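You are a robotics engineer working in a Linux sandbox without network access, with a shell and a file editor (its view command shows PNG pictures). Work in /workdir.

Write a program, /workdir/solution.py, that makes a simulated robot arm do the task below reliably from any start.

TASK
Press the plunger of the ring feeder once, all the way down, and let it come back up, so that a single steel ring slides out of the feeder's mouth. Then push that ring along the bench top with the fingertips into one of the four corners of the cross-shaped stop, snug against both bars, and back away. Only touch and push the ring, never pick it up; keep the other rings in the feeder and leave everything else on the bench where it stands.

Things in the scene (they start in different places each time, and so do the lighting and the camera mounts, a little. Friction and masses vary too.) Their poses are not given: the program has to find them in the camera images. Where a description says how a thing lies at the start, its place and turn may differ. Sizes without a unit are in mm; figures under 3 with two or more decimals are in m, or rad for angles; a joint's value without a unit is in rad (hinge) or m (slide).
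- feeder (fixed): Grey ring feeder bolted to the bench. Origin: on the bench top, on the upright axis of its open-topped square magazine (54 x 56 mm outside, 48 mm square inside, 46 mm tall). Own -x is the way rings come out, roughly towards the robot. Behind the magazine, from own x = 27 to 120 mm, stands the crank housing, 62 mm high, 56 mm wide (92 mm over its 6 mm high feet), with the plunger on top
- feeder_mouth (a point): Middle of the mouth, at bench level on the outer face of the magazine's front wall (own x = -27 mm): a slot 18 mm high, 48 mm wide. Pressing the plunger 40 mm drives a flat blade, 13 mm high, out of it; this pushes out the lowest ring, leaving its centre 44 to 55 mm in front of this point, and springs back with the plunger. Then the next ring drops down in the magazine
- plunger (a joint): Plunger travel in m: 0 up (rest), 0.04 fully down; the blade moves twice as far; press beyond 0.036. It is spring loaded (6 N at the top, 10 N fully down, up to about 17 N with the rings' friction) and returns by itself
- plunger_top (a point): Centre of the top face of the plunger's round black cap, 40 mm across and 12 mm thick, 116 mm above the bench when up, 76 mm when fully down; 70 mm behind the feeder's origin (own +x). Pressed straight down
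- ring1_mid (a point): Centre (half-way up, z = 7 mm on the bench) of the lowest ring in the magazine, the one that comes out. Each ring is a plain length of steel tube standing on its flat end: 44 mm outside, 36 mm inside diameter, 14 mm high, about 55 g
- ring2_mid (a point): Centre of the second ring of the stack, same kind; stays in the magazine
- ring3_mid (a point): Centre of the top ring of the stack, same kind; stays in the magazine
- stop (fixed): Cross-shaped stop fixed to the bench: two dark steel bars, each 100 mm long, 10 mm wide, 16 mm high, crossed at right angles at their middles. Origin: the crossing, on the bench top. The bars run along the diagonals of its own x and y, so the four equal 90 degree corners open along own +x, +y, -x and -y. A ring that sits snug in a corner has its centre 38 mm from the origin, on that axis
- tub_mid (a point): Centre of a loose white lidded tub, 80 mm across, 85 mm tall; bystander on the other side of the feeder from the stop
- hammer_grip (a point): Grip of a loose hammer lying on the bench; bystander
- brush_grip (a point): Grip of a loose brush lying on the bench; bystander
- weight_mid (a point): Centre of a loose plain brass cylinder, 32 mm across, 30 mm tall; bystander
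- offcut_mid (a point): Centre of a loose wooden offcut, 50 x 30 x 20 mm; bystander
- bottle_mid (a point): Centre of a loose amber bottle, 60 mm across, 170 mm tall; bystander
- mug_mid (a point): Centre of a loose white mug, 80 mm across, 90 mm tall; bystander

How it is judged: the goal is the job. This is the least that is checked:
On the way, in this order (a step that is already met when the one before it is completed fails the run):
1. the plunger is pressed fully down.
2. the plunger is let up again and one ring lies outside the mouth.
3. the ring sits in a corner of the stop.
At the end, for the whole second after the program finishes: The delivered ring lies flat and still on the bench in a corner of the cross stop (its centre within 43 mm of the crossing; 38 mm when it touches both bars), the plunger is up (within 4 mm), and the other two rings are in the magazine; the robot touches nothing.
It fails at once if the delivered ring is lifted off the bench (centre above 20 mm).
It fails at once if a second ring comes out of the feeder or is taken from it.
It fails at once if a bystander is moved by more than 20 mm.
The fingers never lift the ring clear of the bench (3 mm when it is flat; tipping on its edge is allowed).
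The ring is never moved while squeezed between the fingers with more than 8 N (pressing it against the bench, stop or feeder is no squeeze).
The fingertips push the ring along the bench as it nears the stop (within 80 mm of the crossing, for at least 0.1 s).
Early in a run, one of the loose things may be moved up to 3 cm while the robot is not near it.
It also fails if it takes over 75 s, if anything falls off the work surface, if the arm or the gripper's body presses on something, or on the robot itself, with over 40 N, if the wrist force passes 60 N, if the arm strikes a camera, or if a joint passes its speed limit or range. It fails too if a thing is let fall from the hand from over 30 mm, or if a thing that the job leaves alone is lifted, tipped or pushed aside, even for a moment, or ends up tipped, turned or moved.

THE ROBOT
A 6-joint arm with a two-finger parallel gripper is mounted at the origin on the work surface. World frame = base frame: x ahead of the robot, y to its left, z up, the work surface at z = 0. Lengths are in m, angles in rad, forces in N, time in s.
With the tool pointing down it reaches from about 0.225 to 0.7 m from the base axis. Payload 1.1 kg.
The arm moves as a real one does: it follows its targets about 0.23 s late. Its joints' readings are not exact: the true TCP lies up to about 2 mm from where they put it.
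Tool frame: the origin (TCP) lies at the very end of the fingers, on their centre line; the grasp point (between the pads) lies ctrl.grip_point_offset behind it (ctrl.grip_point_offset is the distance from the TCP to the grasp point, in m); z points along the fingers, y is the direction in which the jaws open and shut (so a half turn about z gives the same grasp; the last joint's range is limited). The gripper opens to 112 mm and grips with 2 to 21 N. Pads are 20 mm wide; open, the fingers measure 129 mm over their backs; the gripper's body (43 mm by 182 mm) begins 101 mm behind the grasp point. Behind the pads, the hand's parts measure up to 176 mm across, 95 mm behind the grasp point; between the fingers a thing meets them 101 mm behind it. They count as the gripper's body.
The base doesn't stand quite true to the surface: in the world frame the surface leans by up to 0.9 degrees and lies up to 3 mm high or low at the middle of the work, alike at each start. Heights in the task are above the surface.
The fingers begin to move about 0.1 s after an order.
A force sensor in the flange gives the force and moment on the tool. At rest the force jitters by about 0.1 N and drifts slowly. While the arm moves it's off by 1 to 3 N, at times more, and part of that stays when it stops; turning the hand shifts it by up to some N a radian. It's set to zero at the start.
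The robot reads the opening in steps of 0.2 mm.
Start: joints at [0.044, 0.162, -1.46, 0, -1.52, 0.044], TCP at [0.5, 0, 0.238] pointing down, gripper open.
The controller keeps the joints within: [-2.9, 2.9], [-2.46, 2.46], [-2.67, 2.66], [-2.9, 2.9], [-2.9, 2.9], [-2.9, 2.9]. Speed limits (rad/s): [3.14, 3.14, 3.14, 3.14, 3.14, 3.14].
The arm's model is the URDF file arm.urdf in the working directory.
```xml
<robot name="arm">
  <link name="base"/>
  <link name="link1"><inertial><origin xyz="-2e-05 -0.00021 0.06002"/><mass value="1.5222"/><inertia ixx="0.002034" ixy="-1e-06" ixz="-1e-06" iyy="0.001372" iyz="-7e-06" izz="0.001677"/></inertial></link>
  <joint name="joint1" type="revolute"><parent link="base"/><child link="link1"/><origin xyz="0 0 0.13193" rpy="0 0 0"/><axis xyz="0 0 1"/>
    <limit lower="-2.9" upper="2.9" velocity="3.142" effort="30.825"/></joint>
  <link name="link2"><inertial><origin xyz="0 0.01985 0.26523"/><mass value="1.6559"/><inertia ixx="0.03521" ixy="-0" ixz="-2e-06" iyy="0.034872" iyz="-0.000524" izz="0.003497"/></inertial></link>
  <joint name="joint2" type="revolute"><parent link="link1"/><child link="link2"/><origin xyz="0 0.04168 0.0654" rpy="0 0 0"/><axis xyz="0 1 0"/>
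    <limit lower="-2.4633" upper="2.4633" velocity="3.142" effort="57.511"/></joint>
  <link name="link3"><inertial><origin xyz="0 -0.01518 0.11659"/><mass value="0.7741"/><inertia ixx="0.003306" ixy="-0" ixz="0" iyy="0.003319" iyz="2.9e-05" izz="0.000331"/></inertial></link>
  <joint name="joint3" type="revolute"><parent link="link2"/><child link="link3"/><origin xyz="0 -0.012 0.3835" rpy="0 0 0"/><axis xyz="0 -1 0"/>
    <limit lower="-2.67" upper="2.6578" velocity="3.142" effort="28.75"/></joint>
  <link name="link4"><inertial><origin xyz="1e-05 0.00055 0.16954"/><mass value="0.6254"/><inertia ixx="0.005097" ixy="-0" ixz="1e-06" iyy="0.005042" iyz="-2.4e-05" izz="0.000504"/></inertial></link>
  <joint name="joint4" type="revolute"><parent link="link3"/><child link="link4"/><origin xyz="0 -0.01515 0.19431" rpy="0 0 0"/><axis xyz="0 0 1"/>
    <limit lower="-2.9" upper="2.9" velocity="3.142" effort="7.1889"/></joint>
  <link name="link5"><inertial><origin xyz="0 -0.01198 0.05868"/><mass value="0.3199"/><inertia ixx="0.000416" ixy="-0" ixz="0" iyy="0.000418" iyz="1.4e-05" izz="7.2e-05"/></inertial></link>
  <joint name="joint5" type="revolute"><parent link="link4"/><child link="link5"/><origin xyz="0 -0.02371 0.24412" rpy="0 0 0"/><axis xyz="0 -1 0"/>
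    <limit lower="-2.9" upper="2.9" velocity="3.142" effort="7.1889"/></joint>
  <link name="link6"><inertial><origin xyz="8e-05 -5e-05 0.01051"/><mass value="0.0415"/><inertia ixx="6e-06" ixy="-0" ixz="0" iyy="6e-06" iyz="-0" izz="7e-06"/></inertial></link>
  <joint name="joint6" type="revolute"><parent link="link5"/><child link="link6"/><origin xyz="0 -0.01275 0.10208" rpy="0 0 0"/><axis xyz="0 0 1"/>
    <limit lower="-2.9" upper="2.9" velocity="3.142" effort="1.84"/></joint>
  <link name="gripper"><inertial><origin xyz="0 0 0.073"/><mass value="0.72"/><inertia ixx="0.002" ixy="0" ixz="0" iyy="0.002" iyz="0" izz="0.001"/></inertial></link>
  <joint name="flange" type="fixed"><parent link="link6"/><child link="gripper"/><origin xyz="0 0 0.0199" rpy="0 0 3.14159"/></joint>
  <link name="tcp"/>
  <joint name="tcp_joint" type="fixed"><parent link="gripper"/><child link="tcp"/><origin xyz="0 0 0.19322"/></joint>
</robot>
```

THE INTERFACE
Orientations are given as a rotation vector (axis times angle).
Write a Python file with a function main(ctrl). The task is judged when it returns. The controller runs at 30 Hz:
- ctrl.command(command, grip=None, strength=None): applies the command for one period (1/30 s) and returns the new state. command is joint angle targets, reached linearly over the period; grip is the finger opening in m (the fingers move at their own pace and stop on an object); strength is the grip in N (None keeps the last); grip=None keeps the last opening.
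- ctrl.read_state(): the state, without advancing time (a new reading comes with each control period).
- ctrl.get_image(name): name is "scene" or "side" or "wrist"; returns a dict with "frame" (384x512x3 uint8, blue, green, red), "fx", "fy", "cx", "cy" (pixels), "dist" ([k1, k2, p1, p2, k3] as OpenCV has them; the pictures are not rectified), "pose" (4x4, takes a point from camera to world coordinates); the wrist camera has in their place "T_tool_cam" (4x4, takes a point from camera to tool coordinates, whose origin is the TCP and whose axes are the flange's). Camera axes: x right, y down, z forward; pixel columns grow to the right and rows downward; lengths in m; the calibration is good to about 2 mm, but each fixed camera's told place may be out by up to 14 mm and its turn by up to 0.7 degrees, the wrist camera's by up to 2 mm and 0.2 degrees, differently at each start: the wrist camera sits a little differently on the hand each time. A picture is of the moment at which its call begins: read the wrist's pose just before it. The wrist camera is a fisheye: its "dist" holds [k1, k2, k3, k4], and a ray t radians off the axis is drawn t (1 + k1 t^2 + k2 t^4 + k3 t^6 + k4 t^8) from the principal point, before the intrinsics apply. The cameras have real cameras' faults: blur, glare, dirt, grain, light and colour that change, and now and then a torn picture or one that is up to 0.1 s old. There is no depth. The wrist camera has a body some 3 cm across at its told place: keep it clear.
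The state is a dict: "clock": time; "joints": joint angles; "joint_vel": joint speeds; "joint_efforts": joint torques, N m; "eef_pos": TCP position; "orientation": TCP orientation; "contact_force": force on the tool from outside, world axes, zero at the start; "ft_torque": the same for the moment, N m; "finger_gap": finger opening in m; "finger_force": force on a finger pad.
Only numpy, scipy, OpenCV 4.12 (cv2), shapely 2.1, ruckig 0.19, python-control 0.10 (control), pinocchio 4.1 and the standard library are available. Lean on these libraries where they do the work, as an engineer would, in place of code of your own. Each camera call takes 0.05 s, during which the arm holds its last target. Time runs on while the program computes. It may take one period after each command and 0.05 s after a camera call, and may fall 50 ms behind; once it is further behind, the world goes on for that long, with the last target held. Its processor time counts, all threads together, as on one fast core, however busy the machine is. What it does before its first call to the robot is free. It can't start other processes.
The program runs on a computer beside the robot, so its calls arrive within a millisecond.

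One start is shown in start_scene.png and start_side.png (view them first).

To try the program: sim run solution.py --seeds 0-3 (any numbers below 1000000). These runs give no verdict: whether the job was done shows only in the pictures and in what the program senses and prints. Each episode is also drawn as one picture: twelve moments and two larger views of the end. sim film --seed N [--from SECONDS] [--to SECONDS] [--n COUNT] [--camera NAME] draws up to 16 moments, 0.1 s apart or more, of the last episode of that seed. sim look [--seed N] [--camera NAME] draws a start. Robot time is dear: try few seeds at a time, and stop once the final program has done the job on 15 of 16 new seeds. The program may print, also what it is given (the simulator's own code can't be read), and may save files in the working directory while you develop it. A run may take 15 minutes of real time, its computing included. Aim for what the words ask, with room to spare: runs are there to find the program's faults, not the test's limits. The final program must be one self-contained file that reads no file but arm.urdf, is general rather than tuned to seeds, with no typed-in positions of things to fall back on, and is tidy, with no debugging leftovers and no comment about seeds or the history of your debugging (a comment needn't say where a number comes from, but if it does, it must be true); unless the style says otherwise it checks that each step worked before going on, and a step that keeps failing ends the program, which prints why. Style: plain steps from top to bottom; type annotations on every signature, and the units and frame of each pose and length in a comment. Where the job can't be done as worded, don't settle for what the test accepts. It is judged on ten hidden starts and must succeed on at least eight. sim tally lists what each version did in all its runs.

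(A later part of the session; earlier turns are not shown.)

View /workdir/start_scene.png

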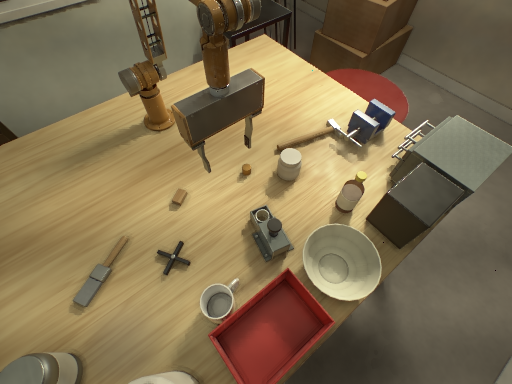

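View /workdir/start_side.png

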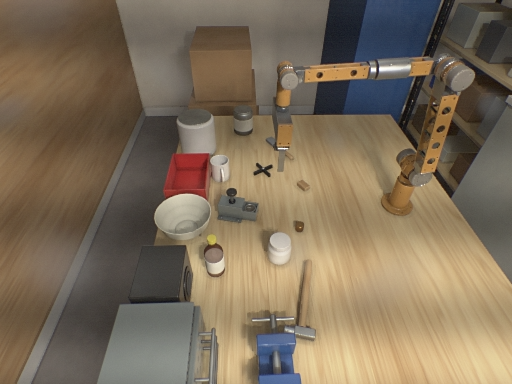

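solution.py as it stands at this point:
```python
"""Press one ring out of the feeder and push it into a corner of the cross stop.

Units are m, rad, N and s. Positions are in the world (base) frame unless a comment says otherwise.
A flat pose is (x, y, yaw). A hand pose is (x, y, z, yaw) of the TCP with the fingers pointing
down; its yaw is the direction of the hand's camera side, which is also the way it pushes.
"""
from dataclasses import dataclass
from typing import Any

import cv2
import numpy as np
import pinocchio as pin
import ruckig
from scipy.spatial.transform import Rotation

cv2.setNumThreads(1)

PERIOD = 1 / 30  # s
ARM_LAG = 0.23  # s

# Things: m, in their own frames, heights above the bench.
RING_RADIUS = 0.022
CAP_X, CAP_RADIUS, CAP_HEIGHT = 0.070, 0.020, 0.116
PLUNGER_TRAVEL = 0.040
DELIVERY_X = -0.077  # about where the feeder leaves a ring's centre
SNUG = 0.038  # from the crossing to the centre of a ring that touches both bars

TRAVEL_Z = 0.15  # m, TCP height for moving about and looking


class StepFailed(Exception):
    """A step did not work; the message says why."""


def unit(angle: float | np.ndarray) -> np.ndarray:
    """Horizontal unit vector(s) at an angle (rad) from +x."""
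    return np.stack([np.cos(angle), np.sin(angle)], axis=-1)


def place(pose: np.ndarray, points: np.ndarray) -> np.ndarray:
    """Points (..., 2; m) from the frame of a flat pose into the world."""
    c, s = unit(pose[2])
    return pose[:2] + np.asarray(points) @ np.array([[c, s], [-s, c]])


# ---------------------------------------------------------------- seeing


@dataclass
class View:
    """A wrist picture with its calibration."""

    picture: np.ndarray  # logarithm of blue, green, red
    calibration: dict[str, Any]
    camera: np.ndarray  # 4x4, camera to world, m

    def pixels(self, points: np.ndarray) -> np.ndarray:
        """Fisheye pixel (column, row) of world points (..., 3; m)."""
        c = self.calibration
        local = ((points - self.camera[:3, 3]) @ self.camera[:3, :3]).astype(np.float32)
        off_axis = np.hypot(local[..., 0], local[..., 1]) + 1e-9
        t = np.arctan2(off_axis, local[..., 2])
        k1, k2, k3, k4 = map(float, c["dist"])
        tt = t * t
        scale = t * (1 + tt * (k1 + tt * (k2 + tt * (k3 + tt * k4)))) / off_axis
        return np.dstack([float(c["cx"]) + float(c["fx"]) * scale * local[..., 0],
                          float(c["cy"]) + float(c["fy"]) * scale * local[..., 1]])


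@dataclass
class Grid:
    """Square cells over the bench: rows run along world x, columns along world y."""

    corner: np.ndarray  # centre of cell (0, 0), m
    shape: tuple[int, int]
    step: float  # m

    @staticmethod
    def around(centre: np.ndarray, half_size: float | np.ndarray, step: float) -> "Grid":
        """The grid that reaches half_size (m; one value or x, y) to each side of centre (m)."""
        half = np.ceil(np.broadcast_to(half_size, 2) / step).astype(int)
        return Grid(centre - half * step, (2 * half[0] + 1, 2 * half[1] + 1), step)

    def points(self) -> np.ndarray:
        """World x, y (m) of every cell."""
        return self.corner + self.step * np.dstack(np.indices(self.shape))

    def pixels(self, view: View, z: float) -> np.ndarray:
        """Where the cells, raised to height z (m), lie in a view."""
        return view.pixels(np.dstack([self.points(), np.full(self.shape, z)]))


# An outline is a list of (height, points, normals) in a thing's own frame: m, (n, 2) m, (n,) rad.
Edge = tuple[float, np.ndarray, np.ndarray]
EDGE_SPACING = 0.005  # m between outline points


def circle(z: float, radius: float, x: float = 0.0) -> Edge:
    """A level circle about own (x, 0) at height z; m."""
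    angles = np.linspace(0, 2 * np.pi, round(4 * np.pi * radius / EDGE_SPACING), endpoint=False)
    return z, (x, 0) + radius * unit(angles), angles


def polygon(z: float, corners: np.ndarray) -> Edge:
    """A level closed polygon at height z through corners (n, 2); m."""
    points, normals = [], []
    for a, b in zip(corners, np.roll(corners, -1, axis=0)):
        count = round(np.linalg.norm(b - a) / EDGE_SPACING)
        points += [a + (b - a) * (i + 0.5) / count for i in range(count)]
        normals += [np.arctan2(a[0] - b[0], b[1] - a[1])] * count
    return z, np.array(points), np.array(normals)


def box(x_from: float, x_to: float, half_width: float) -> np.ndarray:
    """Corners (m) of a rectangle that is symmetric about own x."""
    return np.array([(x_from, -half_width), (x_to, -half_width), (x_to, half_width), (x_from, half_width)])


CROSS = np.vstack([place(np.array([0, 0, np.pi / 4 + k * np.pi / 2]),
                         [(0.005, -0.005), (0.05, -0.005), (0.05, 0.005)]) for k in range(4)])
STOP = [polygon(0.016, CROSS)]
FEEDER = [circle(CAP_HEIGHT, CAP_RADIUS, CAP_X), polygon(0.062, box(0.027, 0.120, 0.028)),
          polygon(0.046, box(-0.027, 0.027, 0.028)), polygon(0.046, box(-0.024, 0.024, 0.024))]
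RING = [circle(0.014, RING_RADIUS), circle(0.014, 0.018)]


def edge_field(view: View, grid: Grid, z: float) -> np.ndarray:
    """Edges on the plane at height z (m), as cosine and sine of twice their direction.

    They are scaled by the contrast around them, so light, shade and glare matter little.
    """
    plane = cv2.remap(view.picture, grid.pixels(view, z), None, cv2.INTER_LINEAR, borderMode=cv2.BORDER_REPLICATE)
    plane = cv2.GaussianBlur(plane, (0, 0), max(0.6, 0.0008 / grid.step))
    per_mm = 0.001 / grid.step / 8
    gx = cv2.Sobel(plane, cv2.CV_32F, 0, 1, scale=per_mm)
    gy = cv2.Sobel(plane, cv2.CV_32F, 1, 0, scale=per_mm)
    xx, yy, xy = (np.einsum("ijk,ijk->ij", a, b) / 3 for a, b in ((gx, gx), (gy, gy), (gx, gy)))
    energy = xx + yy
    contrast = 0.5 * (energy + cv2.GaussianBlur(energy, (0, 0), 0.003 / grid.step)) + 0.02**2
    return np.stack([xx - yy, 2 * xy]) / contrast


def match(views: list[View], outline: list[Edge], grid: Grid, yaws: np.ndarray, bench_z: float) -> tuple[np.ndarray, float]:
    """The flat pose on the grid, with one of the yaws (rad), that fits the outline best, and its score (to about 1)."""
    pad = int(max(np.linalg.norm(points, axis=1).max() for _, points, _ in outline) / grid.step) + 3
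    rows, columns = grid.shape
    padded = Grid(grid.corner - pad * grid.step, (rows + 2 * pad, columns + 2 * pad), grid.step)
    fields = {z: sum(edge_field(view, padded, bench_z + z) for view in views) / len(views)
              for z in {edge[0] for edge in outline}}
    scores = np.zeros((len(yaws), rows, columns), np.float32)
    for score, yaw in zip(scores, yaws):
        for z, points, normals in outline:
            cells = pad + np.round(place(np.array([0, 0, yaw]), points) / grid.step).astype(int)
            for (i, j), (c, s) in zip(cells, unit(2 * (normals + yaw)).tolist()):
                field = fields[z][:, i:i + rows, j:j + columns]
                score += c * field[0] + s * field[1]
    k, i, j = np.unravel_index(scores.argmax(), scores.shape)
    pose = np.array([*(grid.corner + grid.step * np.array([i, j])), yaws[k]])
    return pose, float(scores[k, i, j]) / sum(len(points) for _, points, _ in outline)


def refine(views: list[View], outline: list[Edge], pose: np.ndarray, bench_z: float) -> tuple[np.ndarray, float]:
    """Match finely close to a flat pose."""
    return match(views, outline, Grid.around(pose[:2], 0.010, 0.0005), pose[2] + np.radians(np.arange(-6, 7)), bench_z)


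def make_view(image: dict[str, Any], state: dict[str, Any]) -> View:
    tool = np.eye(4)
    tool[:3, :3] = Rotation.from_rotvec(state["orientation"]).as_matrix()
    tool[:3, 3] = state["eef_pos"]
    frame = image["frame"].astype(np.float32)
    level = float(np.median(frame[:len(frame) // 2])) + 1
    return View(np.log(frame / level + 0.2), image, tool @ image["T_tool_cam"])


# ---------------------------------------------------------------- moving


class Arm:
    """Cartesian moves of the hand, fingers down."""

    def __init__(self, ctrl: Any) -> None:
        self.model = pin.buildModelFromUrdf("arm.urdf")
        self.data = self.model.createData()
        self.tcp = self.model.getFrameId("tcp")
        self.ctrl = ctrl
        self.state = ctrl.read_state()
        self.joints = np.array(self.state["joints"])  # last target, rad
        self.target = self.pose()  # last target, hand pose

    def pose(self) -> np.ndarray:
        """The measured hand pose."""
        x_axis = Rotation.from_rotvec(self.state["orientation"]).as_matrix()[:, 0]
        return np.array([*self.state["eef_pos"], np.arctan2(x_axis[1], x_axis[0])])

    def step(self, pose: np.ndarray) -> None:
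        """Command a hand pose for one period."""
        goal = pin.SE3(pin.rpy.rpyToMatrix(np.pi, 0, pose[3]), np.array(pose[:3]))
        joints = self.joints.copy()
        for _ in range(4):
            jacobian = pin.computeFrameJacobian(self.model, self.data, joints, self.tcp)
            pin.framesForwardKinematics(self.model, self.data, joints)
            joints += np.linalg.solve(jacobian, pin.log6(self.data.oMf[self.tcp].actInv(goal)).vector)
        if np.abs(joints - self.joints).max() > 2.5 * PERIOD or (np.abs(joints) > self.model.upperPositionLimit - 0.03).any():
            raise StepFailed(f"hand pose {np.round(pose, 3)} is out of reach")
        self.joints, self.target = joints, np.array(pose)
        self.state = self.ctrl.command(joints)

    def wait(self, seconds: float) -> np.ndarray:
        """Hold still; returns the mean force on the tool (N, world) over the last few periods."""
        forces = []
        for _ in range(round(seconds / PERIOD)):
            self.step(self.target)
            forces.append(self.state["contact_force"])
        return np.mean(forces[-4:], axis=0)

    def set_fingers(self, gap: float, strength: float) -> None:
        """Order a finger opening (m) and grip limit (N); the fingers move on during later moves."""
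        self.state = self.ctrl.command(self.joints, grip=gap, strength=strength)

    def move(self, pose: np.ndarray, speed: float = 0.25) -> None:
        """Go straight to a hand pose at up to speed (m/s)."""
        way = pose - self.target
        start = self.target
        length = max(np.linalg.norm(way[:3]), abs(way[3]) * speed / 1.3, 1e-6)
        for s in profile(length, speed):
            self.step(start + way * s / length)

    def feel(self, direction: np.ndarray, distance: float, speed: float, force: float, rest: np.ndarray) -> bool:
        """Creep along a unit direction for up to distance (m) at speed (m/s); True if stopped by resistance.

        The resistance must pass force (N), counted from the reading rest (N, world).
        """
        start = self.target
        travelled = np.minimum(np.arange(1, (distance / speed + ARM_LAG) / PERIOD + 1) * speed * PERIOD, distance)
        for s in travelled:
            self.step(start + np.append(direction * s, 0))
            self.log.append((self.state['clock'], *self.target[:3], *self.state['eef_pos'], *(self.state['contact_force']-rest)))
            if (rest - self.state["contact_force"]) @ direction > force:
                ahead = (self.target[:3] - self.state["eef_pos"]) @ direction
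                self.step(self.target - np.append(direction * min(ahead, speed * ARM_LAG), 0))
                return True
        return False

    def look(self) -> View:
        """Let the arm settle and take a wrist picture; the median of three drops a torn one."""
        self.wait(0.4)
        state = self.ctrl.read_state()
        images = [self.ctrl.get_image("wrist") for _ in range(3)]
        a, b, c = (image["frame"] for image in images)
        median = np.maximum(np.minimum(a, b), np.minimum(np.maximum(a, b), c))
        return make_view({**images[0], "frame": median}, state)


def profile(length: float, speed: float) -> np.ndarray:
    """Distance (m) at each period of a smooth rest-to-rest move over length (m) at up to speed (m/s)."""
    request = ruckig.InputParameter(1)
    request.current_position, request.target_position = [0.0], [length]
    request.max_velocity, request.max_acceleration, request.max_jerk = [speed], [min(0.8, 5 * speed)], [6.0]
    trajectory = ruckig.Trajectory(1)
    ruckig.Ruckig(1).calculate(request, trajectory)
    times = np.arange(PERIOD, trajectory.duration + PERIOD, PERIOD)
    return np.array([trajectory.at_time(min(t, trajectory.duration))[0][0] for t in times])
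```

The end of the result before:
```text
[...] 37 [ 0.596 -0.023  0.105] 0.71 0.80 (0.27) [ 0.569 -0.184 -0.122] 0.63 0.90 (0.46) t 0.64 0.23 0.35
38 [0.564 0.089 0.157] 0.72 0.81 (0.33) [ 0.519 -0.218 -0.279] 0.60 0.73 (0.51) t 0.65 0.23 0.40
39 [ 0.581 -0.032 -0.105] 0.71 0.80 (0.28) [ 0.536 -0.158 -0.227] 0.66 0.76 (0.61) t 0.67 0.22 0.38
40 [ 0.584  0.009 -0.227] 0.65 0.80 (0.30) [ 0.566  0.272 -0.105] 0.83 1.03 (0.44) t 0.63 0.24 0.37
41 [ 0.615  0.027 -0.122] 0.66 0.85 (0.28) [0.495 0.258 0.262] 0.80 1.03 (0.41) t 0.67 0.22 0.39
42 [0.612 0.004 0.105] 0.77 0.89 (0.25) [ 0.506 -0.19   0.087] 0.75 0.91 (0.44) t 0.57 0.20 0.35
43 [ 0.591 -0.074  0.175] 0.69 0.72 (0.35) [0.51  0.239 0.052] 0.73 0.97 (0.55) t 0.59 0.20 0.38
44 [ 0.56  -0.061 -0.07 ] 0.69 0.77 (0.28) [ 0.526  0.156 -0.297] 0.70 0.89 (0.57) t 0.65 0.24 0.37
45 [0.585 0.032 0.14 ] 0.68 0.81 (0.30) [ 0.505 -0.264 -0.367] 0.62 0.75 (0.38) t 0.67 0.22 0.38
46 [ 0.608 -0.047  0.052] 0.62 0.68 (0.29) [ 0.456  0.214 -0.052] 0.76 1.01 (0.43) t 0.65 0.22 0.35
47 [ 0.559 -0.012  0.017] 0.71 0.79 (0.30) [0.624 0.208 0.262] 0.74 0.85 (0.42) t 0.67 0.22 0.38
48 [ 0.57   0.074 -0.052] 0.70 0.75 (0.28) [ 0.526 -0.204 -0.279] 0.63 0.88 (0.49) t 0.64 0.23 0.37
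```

```bash
cd /workdir; cat solution.py > p2.py; cat >> p2.py <<'E'
import pickle,os
def main(ctrl):
    arm=Arm(ctrl); arm.log=[]; D={}
    arm.set_fingers(0,15)
    arm.wait(0.6)
    v0=arm.look()
    g=Grid.around(np.array([.52,0]),np.array([.2,.38]),.002)
    f,fs=match([v0],FEEDER,g,np.radians(np.arange(-45,46,5)),0)
    st,ss=match([v0],STOP,g,np.radians(np.arange(-45,45,5)),0)
    arm.move(np.array([*place(f,(-0.005,0)),0.17,f[2]]))
    v1=arm.look()
    f,fs=refine([v1],FEEDER,f,0); print(f,fs,st,ss)
    cap=place(f,(CAP_X,0))
    arm.move(np.array([*cap,0.14,f[2]])); arm.move(np.array([*cap,0.128,f[2]]))
    rest=arm.wait(.4); dn=np.array([0,0,-1.])
    print(arm.feel(dn,0.024,0.015,2.5,rest), arm.pose(), arm.state['clock'])
    z0=arm.pose()[2]
    print(arm.feel(dn,arm.target[2]-z0+0.034,0.025,28,rest), arm.pose())
    print(arm.feel(dn,0.014,0.006,22,rest), arm.pose())
    print(arm.wait(.4)-rest, z0-arm.pose()[2])
    D['vp']=arm.look()
    arm.move(np.array([*cap,z0+.003,f[2]]),0.04)
    arm.move(np.array([*cap,0.15,f[2]]))
    print(arm.state['clock'])
    ring=place(f,(DELIVERY_X,0)); mid=(ring+st[:2])/2
    vs=[]
    for d in [(0.05,0),(0,.07),(0,0),(0,-.07),(-.05,0)]:
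        arm.move(np.array([*(mid+d-(0.066,0)),0.15,0])); vs.append(arm.look())
    print(arm.state['clock'])
    r,rs=match(vs,RING,Grid.around(ring,.025,.001),np.zeros(1),0); print('ring',r,rs,ring)
    D.update(v0=v0,v1=v1,f=f,st=st,vs=vs,r=r,log=np.array(arm.log))
    for k in('v0','v1','vp'): D[k]=vars(D[k])
    D['vs']=[vars(v) for v in vs]
    pickle.dump(D,open(f'data/s_{int(st[0]*1000)}_{int(st[1]*1000)}.pkl','wb'))
E
sim run p2.py --seeds 33; sim run p2.py --seeds 28-29;  ls data
```

```text
seed 33: ran (21.44 s, 0.28 s of it while the program computed)
  peaks (forces smoothed over 0.04 s; joint_speed as a share of its limit): {'wrist_N': 15.68, 'joint_speed': 0.21}
  printed:
    [ 0.5455     -0.0695     -0.12217305] 0.8022763753674694 [ 0.502 -0.202  0.   ] 0.6847434520721436
    True [ 0.61525877 -0.07811165  0.11238306 -0.11741178] 5.9417
    False [ 0.61528114 -0.07787912  0.08450525 -0.11762216]
    False [ 0.6153076  -0.07778263  0.07231955 -0.11792516]
    [-6.51508989  2.73552362 13.48352012] 0.04006646916611985
    13.125
    19.9917
    ring [ 0.47107395 -0.06111606  0.        ] 0.7609947204589844 [ 0.46907395 -0.06011606]
seed 33 drawn, picture: /workdir/pics/film_4_33.png
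1 run
seed 28: ran (21.36 s, 0.19 s of it while the program computed)
  peaks (forces smoothed over 0.04 s; joint_speed as a share of its limit): {'wrist_N': 14.33, 'joint_speed': 0.24}
  printed:
    [ 0.586      0.0345    -0.2443461] 0.7998306431721166 [ 0.532      -0.17       -0.17453293] 0.5763128280639649
    True [ 0.65420904  0.01751705  0.11318501 -0.23943183] 5.7917
    False [ 0.65420119  0.01775658  0.08564546 -0.23948802]
    False [ 0.65422954  0.01786306  0.07308182 -0.23955227]
    [-6.36110217  1.64292341 12.47333602] 0.04008734890962716
    12.975
    19.9083
    ring [0.51328723 0.05512799 0.        ] 0.9322122192382812 [0.51128723 0.05312799]
seed 29: ran (21.59 s, 0.42 s of it while the program computed)
  peaks (forces smoothed over 0.04 s; joint_speed as a share of its limit): {'wrist_N': 14.96, 'joint_speed': 0.23}
  printed:
    [0.5665     0.0035     0.20943951] 0.7943603672932104 [ 0.462       0.168      -0.34906585] 0.7034056663513184
    True [0.63526913 0.01805003 0.11324197 0.21123434] 5.9583
    False [0.63526866 0.01826055 0.08538798 0.21198495]
    False [0.6352782  0.01838546 0.07311362 0.21226531]
    [-6.22609093  0.28450265 13.61718104] 0.04010913206994246
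    13.1417
    20.1417
    ring [ 0.49318263 -0.0145092   0.        ] 0.9061228942871093 [ 0.49118263 -0.0125092 ]
seed 28 drawn, picture: /workdir/pics/film_6_28.png
seed 29 drawn, picture: /workdir/pics/film_6_29.png
2 run
p_1799215854_1896.pkl
p_1799215857_1892.pkl
p_1799215857_1893.pkl
s_462_168.pkl
s_502_-202.pkl
s_532_-170.pkl
```

```bash
cd /workdir; python -c "
import pickle,numpy as np,cv2,glob
np.set_printoptions(suppress=True,linewidth=150,precision=2)
D=pickle.load(open('data/s_502_-202.pkl','rb'))
L=D['log']; print((L[::3][:,[0,3,6,7,8,9]]*[1,1000,1000,1,1,1]))
rows=[]
for f in sorted(glob.glob('data/s_*')):
  D=pickle.load(open(f,'rb'))
  rows.append(np.hstack([np.clip((np.exp(v['picture'])-.2)*130,0,255).astype(np.uint8) for v in (D['v1'],D['vp'],D['vs'][2])]))
cv2.imwrite('m1.png',np.vstack(rows))
"
```

View /workdir/m1.png

```text
[[  4.58 127.5  128.49   0.05  -0.01   0.46]
 [  4.67 126.   128.16   0.1   -0.02   0.12]
 [  4.78 124.5  127.31  -0.04   0.15  -0.15]
 [  4.88 123.   126.07  -0.04   0.53  -0.04]
 [  4.97 121.5  124.7   -0.38   0.86  -0.15]
 [  5.08 120.   123.2    0.33   0.69   0.19]
 [  5.17 118.5  121.73  -0.2    0.08  -0.79]
 [  5.28 117.   120.25  -0.42   0.11  -0.44]
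 [  5.38 115.5  118.78  -0.61   0.15  -0.59]
 [  5.47 114.   117.27  -0.47   0.47  -0.72]
 [  5.58 112.5  115.79   0.01   1.15  -0.9 ]
 [  5.67 111.   114.27  -0.17   0.42  -0.78]
 [  5.78 109.5  112.79   0.05   0.16  -0.34]
 [  5.88 108.   112.41  -1.08   0.37   2.28]
 [  6.01 109.28 112.1   -2.03   0.58   4.61]
 [  6.11 106.78 111.98  -2.34   0.85   5.02]
 [  6.21 104.28 111.34  -2.06   1.31   4.58]
 [  6.31 101.78 110.    -3.     1.06   6.05]
 [  6.41  99.28 108.51  -3.99   0.57   6.9 ]
 [  6.51  96.78 106.48  -3.68   1.33   7.33]
 [  6.61  94.28 104.17  -3.08   1.34   7.77]
 [  6.71  91.78 101.77  -3.5    1.46   6.78]
 [  6.81  89.28  99.36  -3.51   1.23   7.82]
 [  6.91  86.78  96.98  -4.09   1.71   7.59]
 [  7.01  84.28  94.58  -3.88   1.12   7.21]
 [  7.11  81.78  92.21  -4.1    1.08   7.99]
 [  7.21  79.28  89.84  -3.71   0.94   8.55]
 [  7.31  78.38  87.44  -4.04   1.31   8.44]
 [  7.41  78.38  85.29  -4.31   1.64   8.56]
 [  7.51  78.18  84.26  -4.04   1.98   8.09]
 [  7.61  77.58  83.76  -4.13   1.62   8.64]
 [  7.71  76.98  83.35  -4.14   1.54   8.67]
 [  7.81  76.38  82.81  -4.2    2.19   8.64]
 [  7.91  75.78  82.25  -4.15   2.1    8.44]
 [  8.01  75.18  81.69  -4.25   1.99   8.83]
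 [  8.11  74.58  81.13  -4.26   1.65   8.86]
 [  8.21  73.98  80.57  -4.13   1.72   8.66]
 [  8.31  73.38  80.    -4.31   2.01   8.72]
 [  8.41  72.78  79.41  -4.09   1.94   8.95]
 [  8.51  72.18  78.87  -4.48   2.07   9.33]
 [  8.61  71.58  78.29  -4.41   1.73   9.62]
 [  8.71  70.98  77.71  -3.81   1.57   9.3 ]
 [  8.81  70.38  77.15  -4.4    1.52   9.01]
 [  8.91  69.78  76.58  -4.32   1.82   9.34]
 [  9.01  69.18  76.02  -4.8    1.53   9.31]
 [  9.11  68.58  75.45  -4.64   1.65   9.23]
 [  9.21  67.98  74.86  -4.49   2.01   9.04]
 [  9.31  67.38  74.28  -4.34   2.33   8.82]
 [  9.41  66.78  73.72  -4.17   2.     9.15]
 [  9.51  66.18  73.17  -4.5    1.98   9.05]
 [  9.61  65.58  72.6   -4.44   2.43   9.61]
 [  9.71  64.98  72.33  -4.94   2.29  10.11]
 [  9.81  64.38  72.32  -5.56   2.31  11.62]
 [  9.91  64.38  72.33  -6.02   2.31  12.42]
 [ 10.01  64.38  72.3   -6.44   2.75  13.08]]
```

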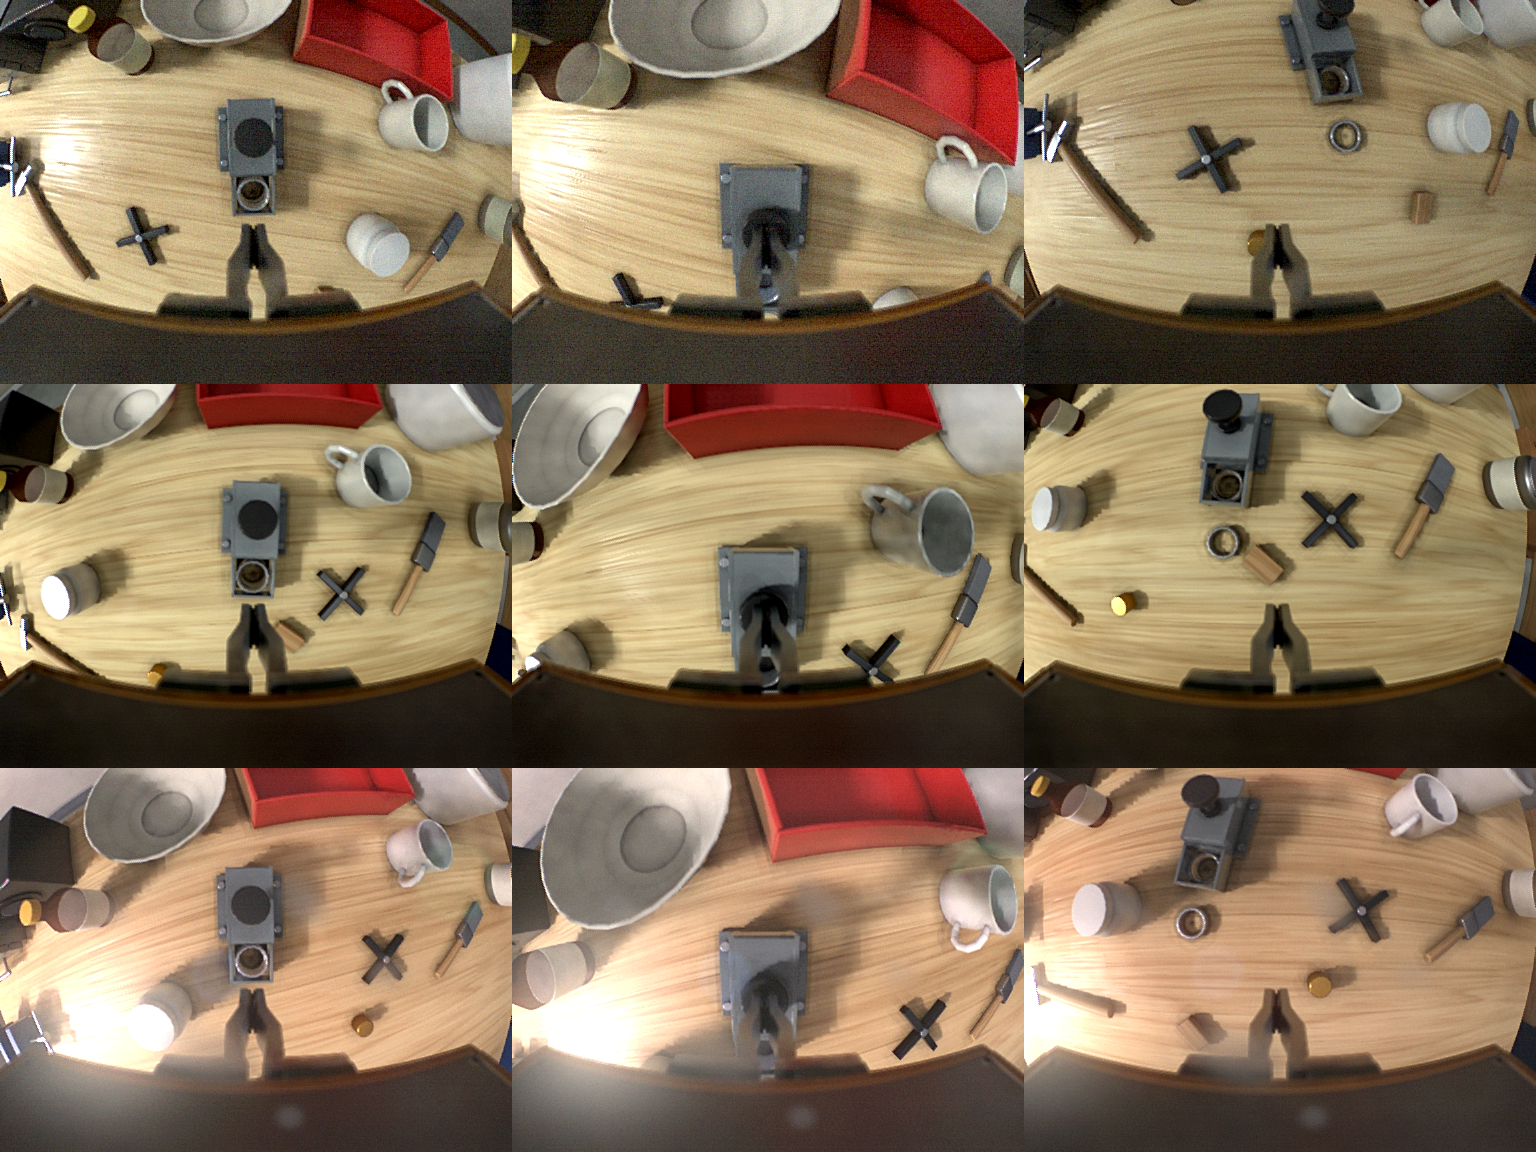

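```bash
cd /workdir; cat > t2.py <<'E'
import solution as S, numpy as np, cv2, pickle, glob, time, warnings
def hand_mask(view):
    c=view.calibration
    v,u=np.indices(view.picture.shape[:2]).astype(np.float32)
    a,b=(u-c['cx'])/c['fx'],(v-c['cy'])/c['fy']; t=np.hypot(a,b)+1e-9
    T=c['T_tool_cam']; d=np.dstack([a/t*np.sin(t),b/t*np.sin(t),np.cos(t)])@T[:3,:3].T
    def hit(x): 
        s=(x-T[0,3])/np.minimum(d[...,0],-1e-6); return T[:3,3]+d*s[...,None]
    f=hit(.014);bd=hit(.026)
    return ((f[...,2]<.006)&(np.abs(f[...,1])<.02))|(bd[...,2]<-.088)
rows=[]
for fn in sorted(glob.glob('data/s_*')):
    D=pickle.load(open(fn,'rb')); vs=[S.View(**v) for v in D['vs']]
    t=time.process_time()
    g=S.Grid.around((D['r'][:2]+D['st'][:2])/2,np.abs(D['r'][:2]-D['st'][:2])/2+.13,.002)
    m=hand_mask(vs[0]); 
    pics=[]
    for v in vs:
        p=cv2.GaussianBlur(v.picture,(0,0),.9); 
        w=(~m).astype(np.float32)
        p=p-cv2.GaussianBlur(p*w[...,None],(0,0),5)/(cv2.GaussianBlur(w,(0,0),5)[...,None]+1e-6)
        pics.append(np.dstack([p*w[...,None],w]))
    zs=np.r_[np.arange(-.01,.04,.002),np.arange(.04,.125,.004)]
    C=[]
    for z in zs:
        P=np.stack([cv2.remap(p,g.pixels(v,z),None,cv2.INTER_LINEAR) for p,v in zip(pics,vs)])
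        w=P[...,3]; n=w.sum(0); mean=P[...,:3].sum(0)/np.maximum(n,1)[...,None]
        en=(P[...,:3]**2).sum((0,3)); sig=(mean**2).sum(2)*n
        var=en-sig
        bl=lambda a:cv2.GaussianBlur(a,(0,0),1.6)
        cost=(bl(var)+1e-4)/(bl(en*np.maximum(n-1,0)/np.maximum(n,1))+1e-4)
        C.append(cost)
    C=np.array(C); print(time.process_time()-t)
    best=zs[C.argmin(0)]; cb=C[zs<.008].min(0); co=C[zs>.010].min(0)
    col=lambda a,lo,hi:cv2.applyColorMap(np.clip((a-lo)/(hi-lo)*255,0,255).astype(np.uint8),cv2.COLORMAP_TURBO)
    im=np.clip((np.exp(cv2.remap(vs[2].picture,g.pixels(vs[2],0),None,1))-.2)*130,0,255).astype(np.uint8)
    r=np.hstack([a[::-1,::-1] for a in (im,col(best,-.01,.06),col(cb,0,1),col(cb-co,-.5,.5))])
    rows.append(cv2.resize(r,(1900,int(r.shape[0]*1900/r.shape[1])),interpolation=0))
cv2.imwrite('m1.png',np.vstack(rows))
E
OMP_NUM_THREADS=1 python t2.py
```

View /workdir/m1.png

```text
1.9212602849999998
1.6326895269999997
1.7497150660000003
```

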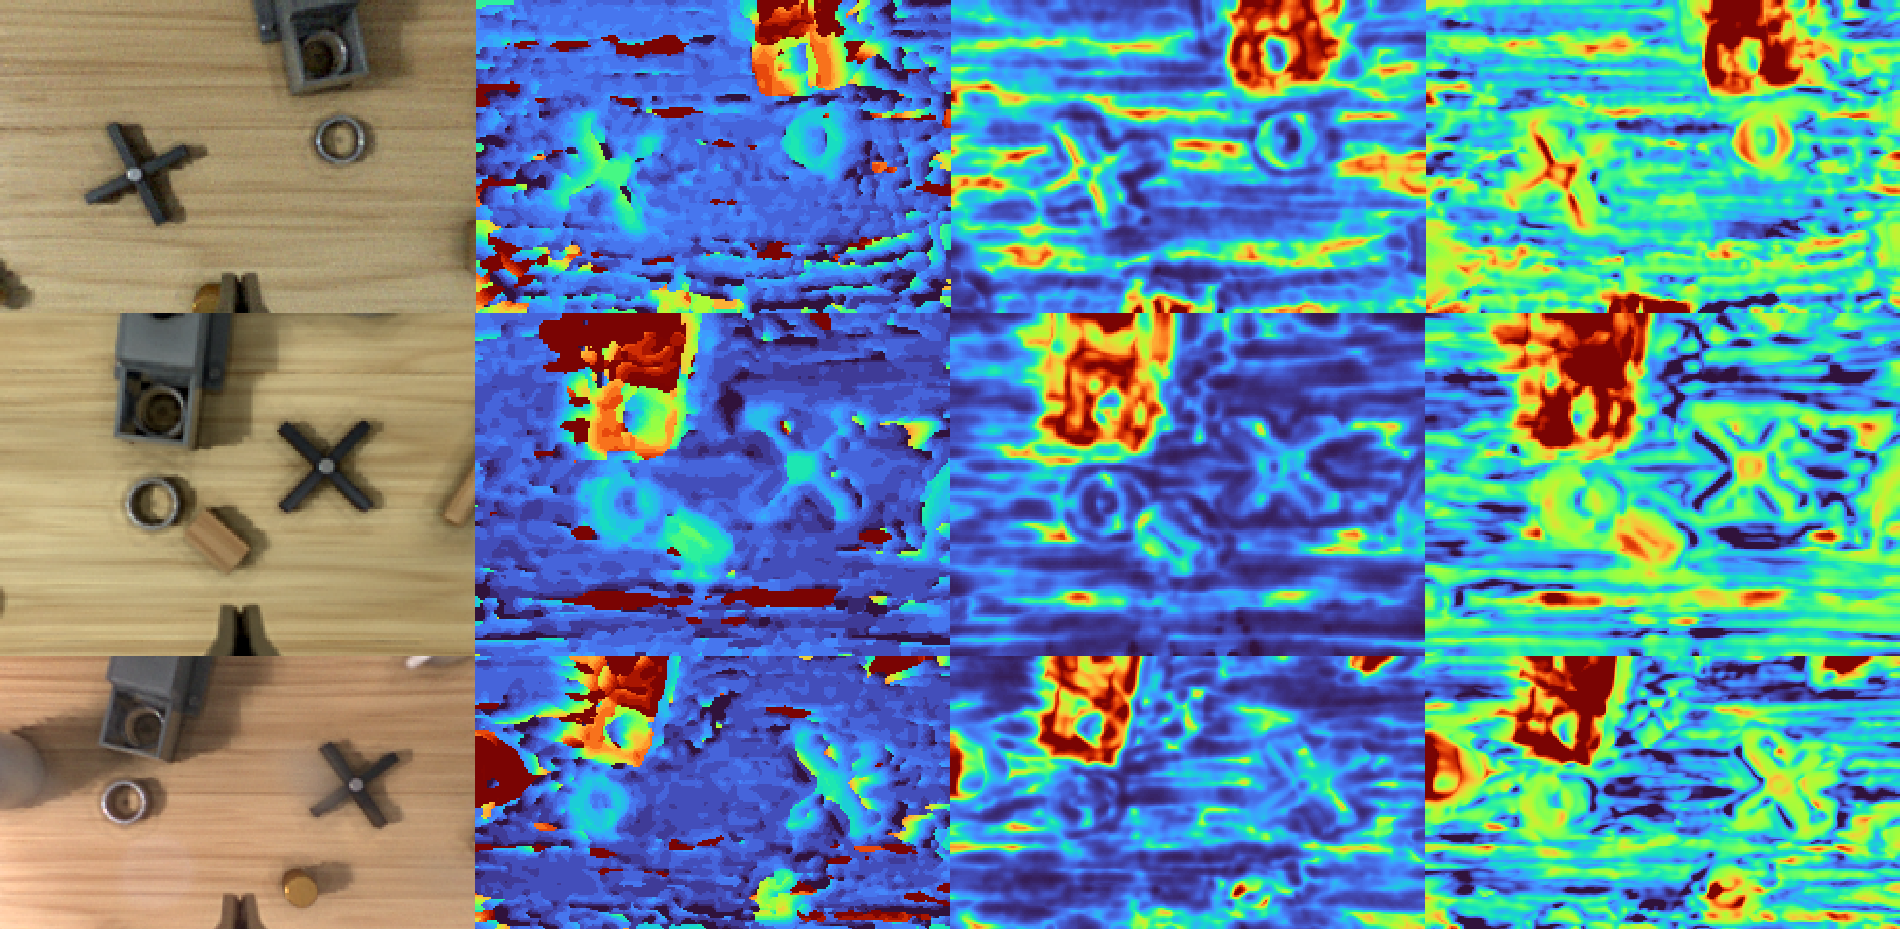

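```bash
cd /workdir; python - <<'E'
s=open('solution.py').read()
a=s.index('def match(');b=s.index('def refine(')
s=s[:a]+'''def fit_map(views: list[View], outline: list[Edge], grid: Grid, yaws: np.ndarray, bench_z: float) -> tuple[np.ndarray, np.ndarray]:
    """For each cell, how well the outline fits there (up to about 1), and with which of the yaws (rad)."""
    pad = int(max(np.linalg.norm(points, axis=1).max() for _, points, _ in outline) / grid.step) + 3
    rows, columns = grid.shape
    padded = Grid(grid.corner - pad * grid.step, (rows + 2 * pad, columns + 2 * pad), grid.step)
    fields = {z: edge_field(views, padded, bench_z + z) for z in {edge[0] for edge in outline}}
    scores = np.zeros((len(yaws), rows, columns), np.float32)
    for score, yaw in zip(scores, yaws):
        for z, points, normals in outline:
            cells = pad + np.round(place(np.array([0, 0, yaw]), points) / grid.step).astype(int)
            for (i, j), (c, s) in zip(cells, unit(2 * (normals + yaw)).tolist()):
                field = fields[z][:, i:i + rows, j:j + columns]
                score += c * field[0] + s * field[1]
    return scores.max(axis=0) / sum(len(points) for _, points, _ in outline), yaws[scores.argmax(axis=0)]


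def match(views: list[View], outline: list[Edge], grid: Grid, yaws: np.ndarray, bench_z: float) -> tuple[np.ndarray, float]:
    score, yaw = fit_map(views, outline, grid, yaws, bench_z)
    cell = np.unravel_index(score.argmax(), score.shape)
    return np.array([*grid.points()[cell], yaw[cell]]), float(score[cell])


'''+s[b:]
a=s.index('def edge_field(');b=s.index('def fit_map(')
s=s[:a]+'''def edge_field(views: list[View], grid: Grid, z: float) -> np.ndarray:
    """Edges on the plane at height z (m), as cosine and sine of twice their direction.

    They are scaled by the contrast around them, so light, shade and glare matter little,
    and averaged over the views that see the cell, so edges at other heights fade.
    """
    total, count = np.zeros((2, *grid.shape), np.float32), np.zeros(grid.shape, np.float32)
    for view in views:
        pixels = grid.pixels(view, z)
        seen = cv2.remap(view.clear, pixels, None, cv2.INTER_NEAREST)
        plane = cv2.remap(view.picture, pixels, None, cv2.INTER_LINEAR, borderMode=cv2.BORDER_REPLICATE)
        plane = cv2.GaussianBlur(plane, (0, 0), max(0.6, 0.0008 / grid.step))
        per_mm = 0.001 / grid.step / 8
        gx = cv2.Sobel(plane, cv2.CV_32F, 0, 1, scale=per_mm)
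        gy = cv2.Sobel(plane, cv2.CV_32F, 1, 0, scale=per_mm)
        xx, yy, xy = (np.einsum("ijk,ijk->ij", a, b) / 3 for a, b in ((gx, gx), (gy, gy), (gx, gy)))
        energy = xx + yy
        contrast = 0.5 * (energy + cv2.GaussianBlur(energy, (0, 0), 0.003 / grid.step)) + 0.02**2
        total += np.stack([xx - yy, 2 * xy]) * seen / contrast
        count += seen
    return total / np.maximum(count, 1)


'''+s[b:]
s=s.replace('''    calibration: dict[str, Any]
''','''    clear: np.ndarray  # 1 for pixels that the hand does not hide
    calibration: dict[str, Any]
''')
s=s.replace("np.log(frame / level + 0.2), image","np.log(frame / level + 0.2), np.ones(frame.shape[:2],np.uint8), image")
open('solution.py','w').write(s)
E
sed -n '1,10p' t2.py > t3.py; cat >> t3.py <<'E'
import types
rows=[]
for fn in sorted(glob.glob('data/s_*')):
    D=pickle.load(open(fn,'rb')); m=(~hand_mask(types.SimpleNamespace(**D['v0']))).astype(np.uint8)
    vs=[S.View(clear=m,**v) for v in D['vs']]; v0=[S.View(clear=m,**D[k]) for k in('v0','v1')]
    g=S.Grid.around(np.array([.54,0]),np.array([.24,.36]),.002)
    col=lambda a,lo,hi:cv2.applyColorMap(np.clip((a-lo)/(hi-lo)*255,0,255).astype(np.uint8),cv2.COLORMAP_TURBO)
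    im=np.clip((np.exp(cv2.remap(v0[0].picture,g.pixels(v0[0],0),None,1))-.2)*130,0,255).astype(np.uint8)
    ims=[im]; print(fn)
    for name,o,y,V in [('offcut',[S.polygon(.02,S.box(-.025,.025,.015))],np.radians(np.arange(0,180,7.5)),vs),('weight',[S.circle(.03,.016)],np.zeros(1),vs),('tub',[S.circle(.085,.04)],np.zeros(1),vs),('bottle',[S.circle(.17,.014)],np.zeros(1),vs+v0)]:
        t=time.process_time()
        sc,_=S.fit_map(V,o,g,y,-.003); ims.append(col(sc,0,.8)); sc=sc.copy(); out=[]
        for k in range(5):
            c=np.unravel_index(sc.argmax(),sc.shape); out.append('(%.3f %.3f) %.2f'%(*g.points()[c],sc[c])); cv2.circle(sc,c[::-1],15,0,-1)
        print(name,*out,'t',round(time.process_time()-t,2))
    rows.append(np.hstack([a[::-1,::-1] for a in ims]))
cv2.imwrite('m1.png',np.vstack(rows))
E
OMP_NUM_THREADS=1 python t3.py
```

View /workdir/m1.png

```text
data/s_462_168.pkl
offcut (0.392 -0.152) 0.58 (0.440 0.146) 0.57 (0.492 0.174) 0.52 (0.776 -0.200) 0.51 (0.566 0.006) 0.48 t 0.23
weight (0.492 -0.012) 0.79 (0.562 0.006) 0.66 (0.342 0.100) 0.48 (0.760 -0.186) 0.47 (0.356 0.072) 0.34 t 0.1
tub (0.724 -0.222) 0.76 (0.528 -0.196) 0.46 (0.708 -0.152) 0.37 (0.688 0.256) 0.24 (0.716 0.128) 0.22 t 0.14
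bottle (0.746 0.220) 1.09 (0.632 0.018) 0.53 (0.382 0.086) 0.49 (0.736 -0.030) 0.42 (0.706 0.170) 0.38 t 0.14
data/s_502_-202.pkl
offcut (0.384 0.108) 0.62 (0.440 -0.112) 0.60 (0.392 0.078) 0.52 (0.546 -0.064) 0.50 (0.720 0.228) 0.47 t 0.19
weight (0.384 0.112) 0.91 (0.544 -0.070) 0.74 (0.472 -0.066) 0.69 (0.710 -0.206) 0.61 (0.712 0.216) 0.43 t 0.1
tub (0.674 -0.248) 0.74 (0.558 0.234) 0.45 (0.726 0.256) 0.33 (0.670 -0.174) 0.29 (0.426 0.336) 0.26 t 0.13
bottle (0.738 0.262) 1.01 (0.694 0.308) 0.52 (0.572 0.336) 0.52 (0.584 0.278) 0.49 (0.548 0.310) 0.47 t 0.17
data/s_532_-170.pkl
offcut (0.360 0.040) 0.73 (0.350 0.070) 0.51 (0.774 -0.046) 0.50 (0.742 -0.048) 0.45 (0.586 0.032) 0.44 t 0.21
weight (0.428 -0.118) 0.75 (0.514 0.048) 0.73 (0.582 0.032) 0.64 (0.356 0.030) 0.45 (0.390 0.192) 0.42 t 0.1
tub (0.698 -0.272) 0.77 (0.540 0.188) 0.38 (0.718 0.244) 0.30 (0.776 0.056) 0.22 (0.652 0.014) 0.21 t 0.11
bottle (0.732 0.252) 1.02 (0.412 0.000) 0.46 (0.542 0.342) 0.46 (0.548 0.310) 0.35 (0.652 0.018) 0.35 t 0.13
```

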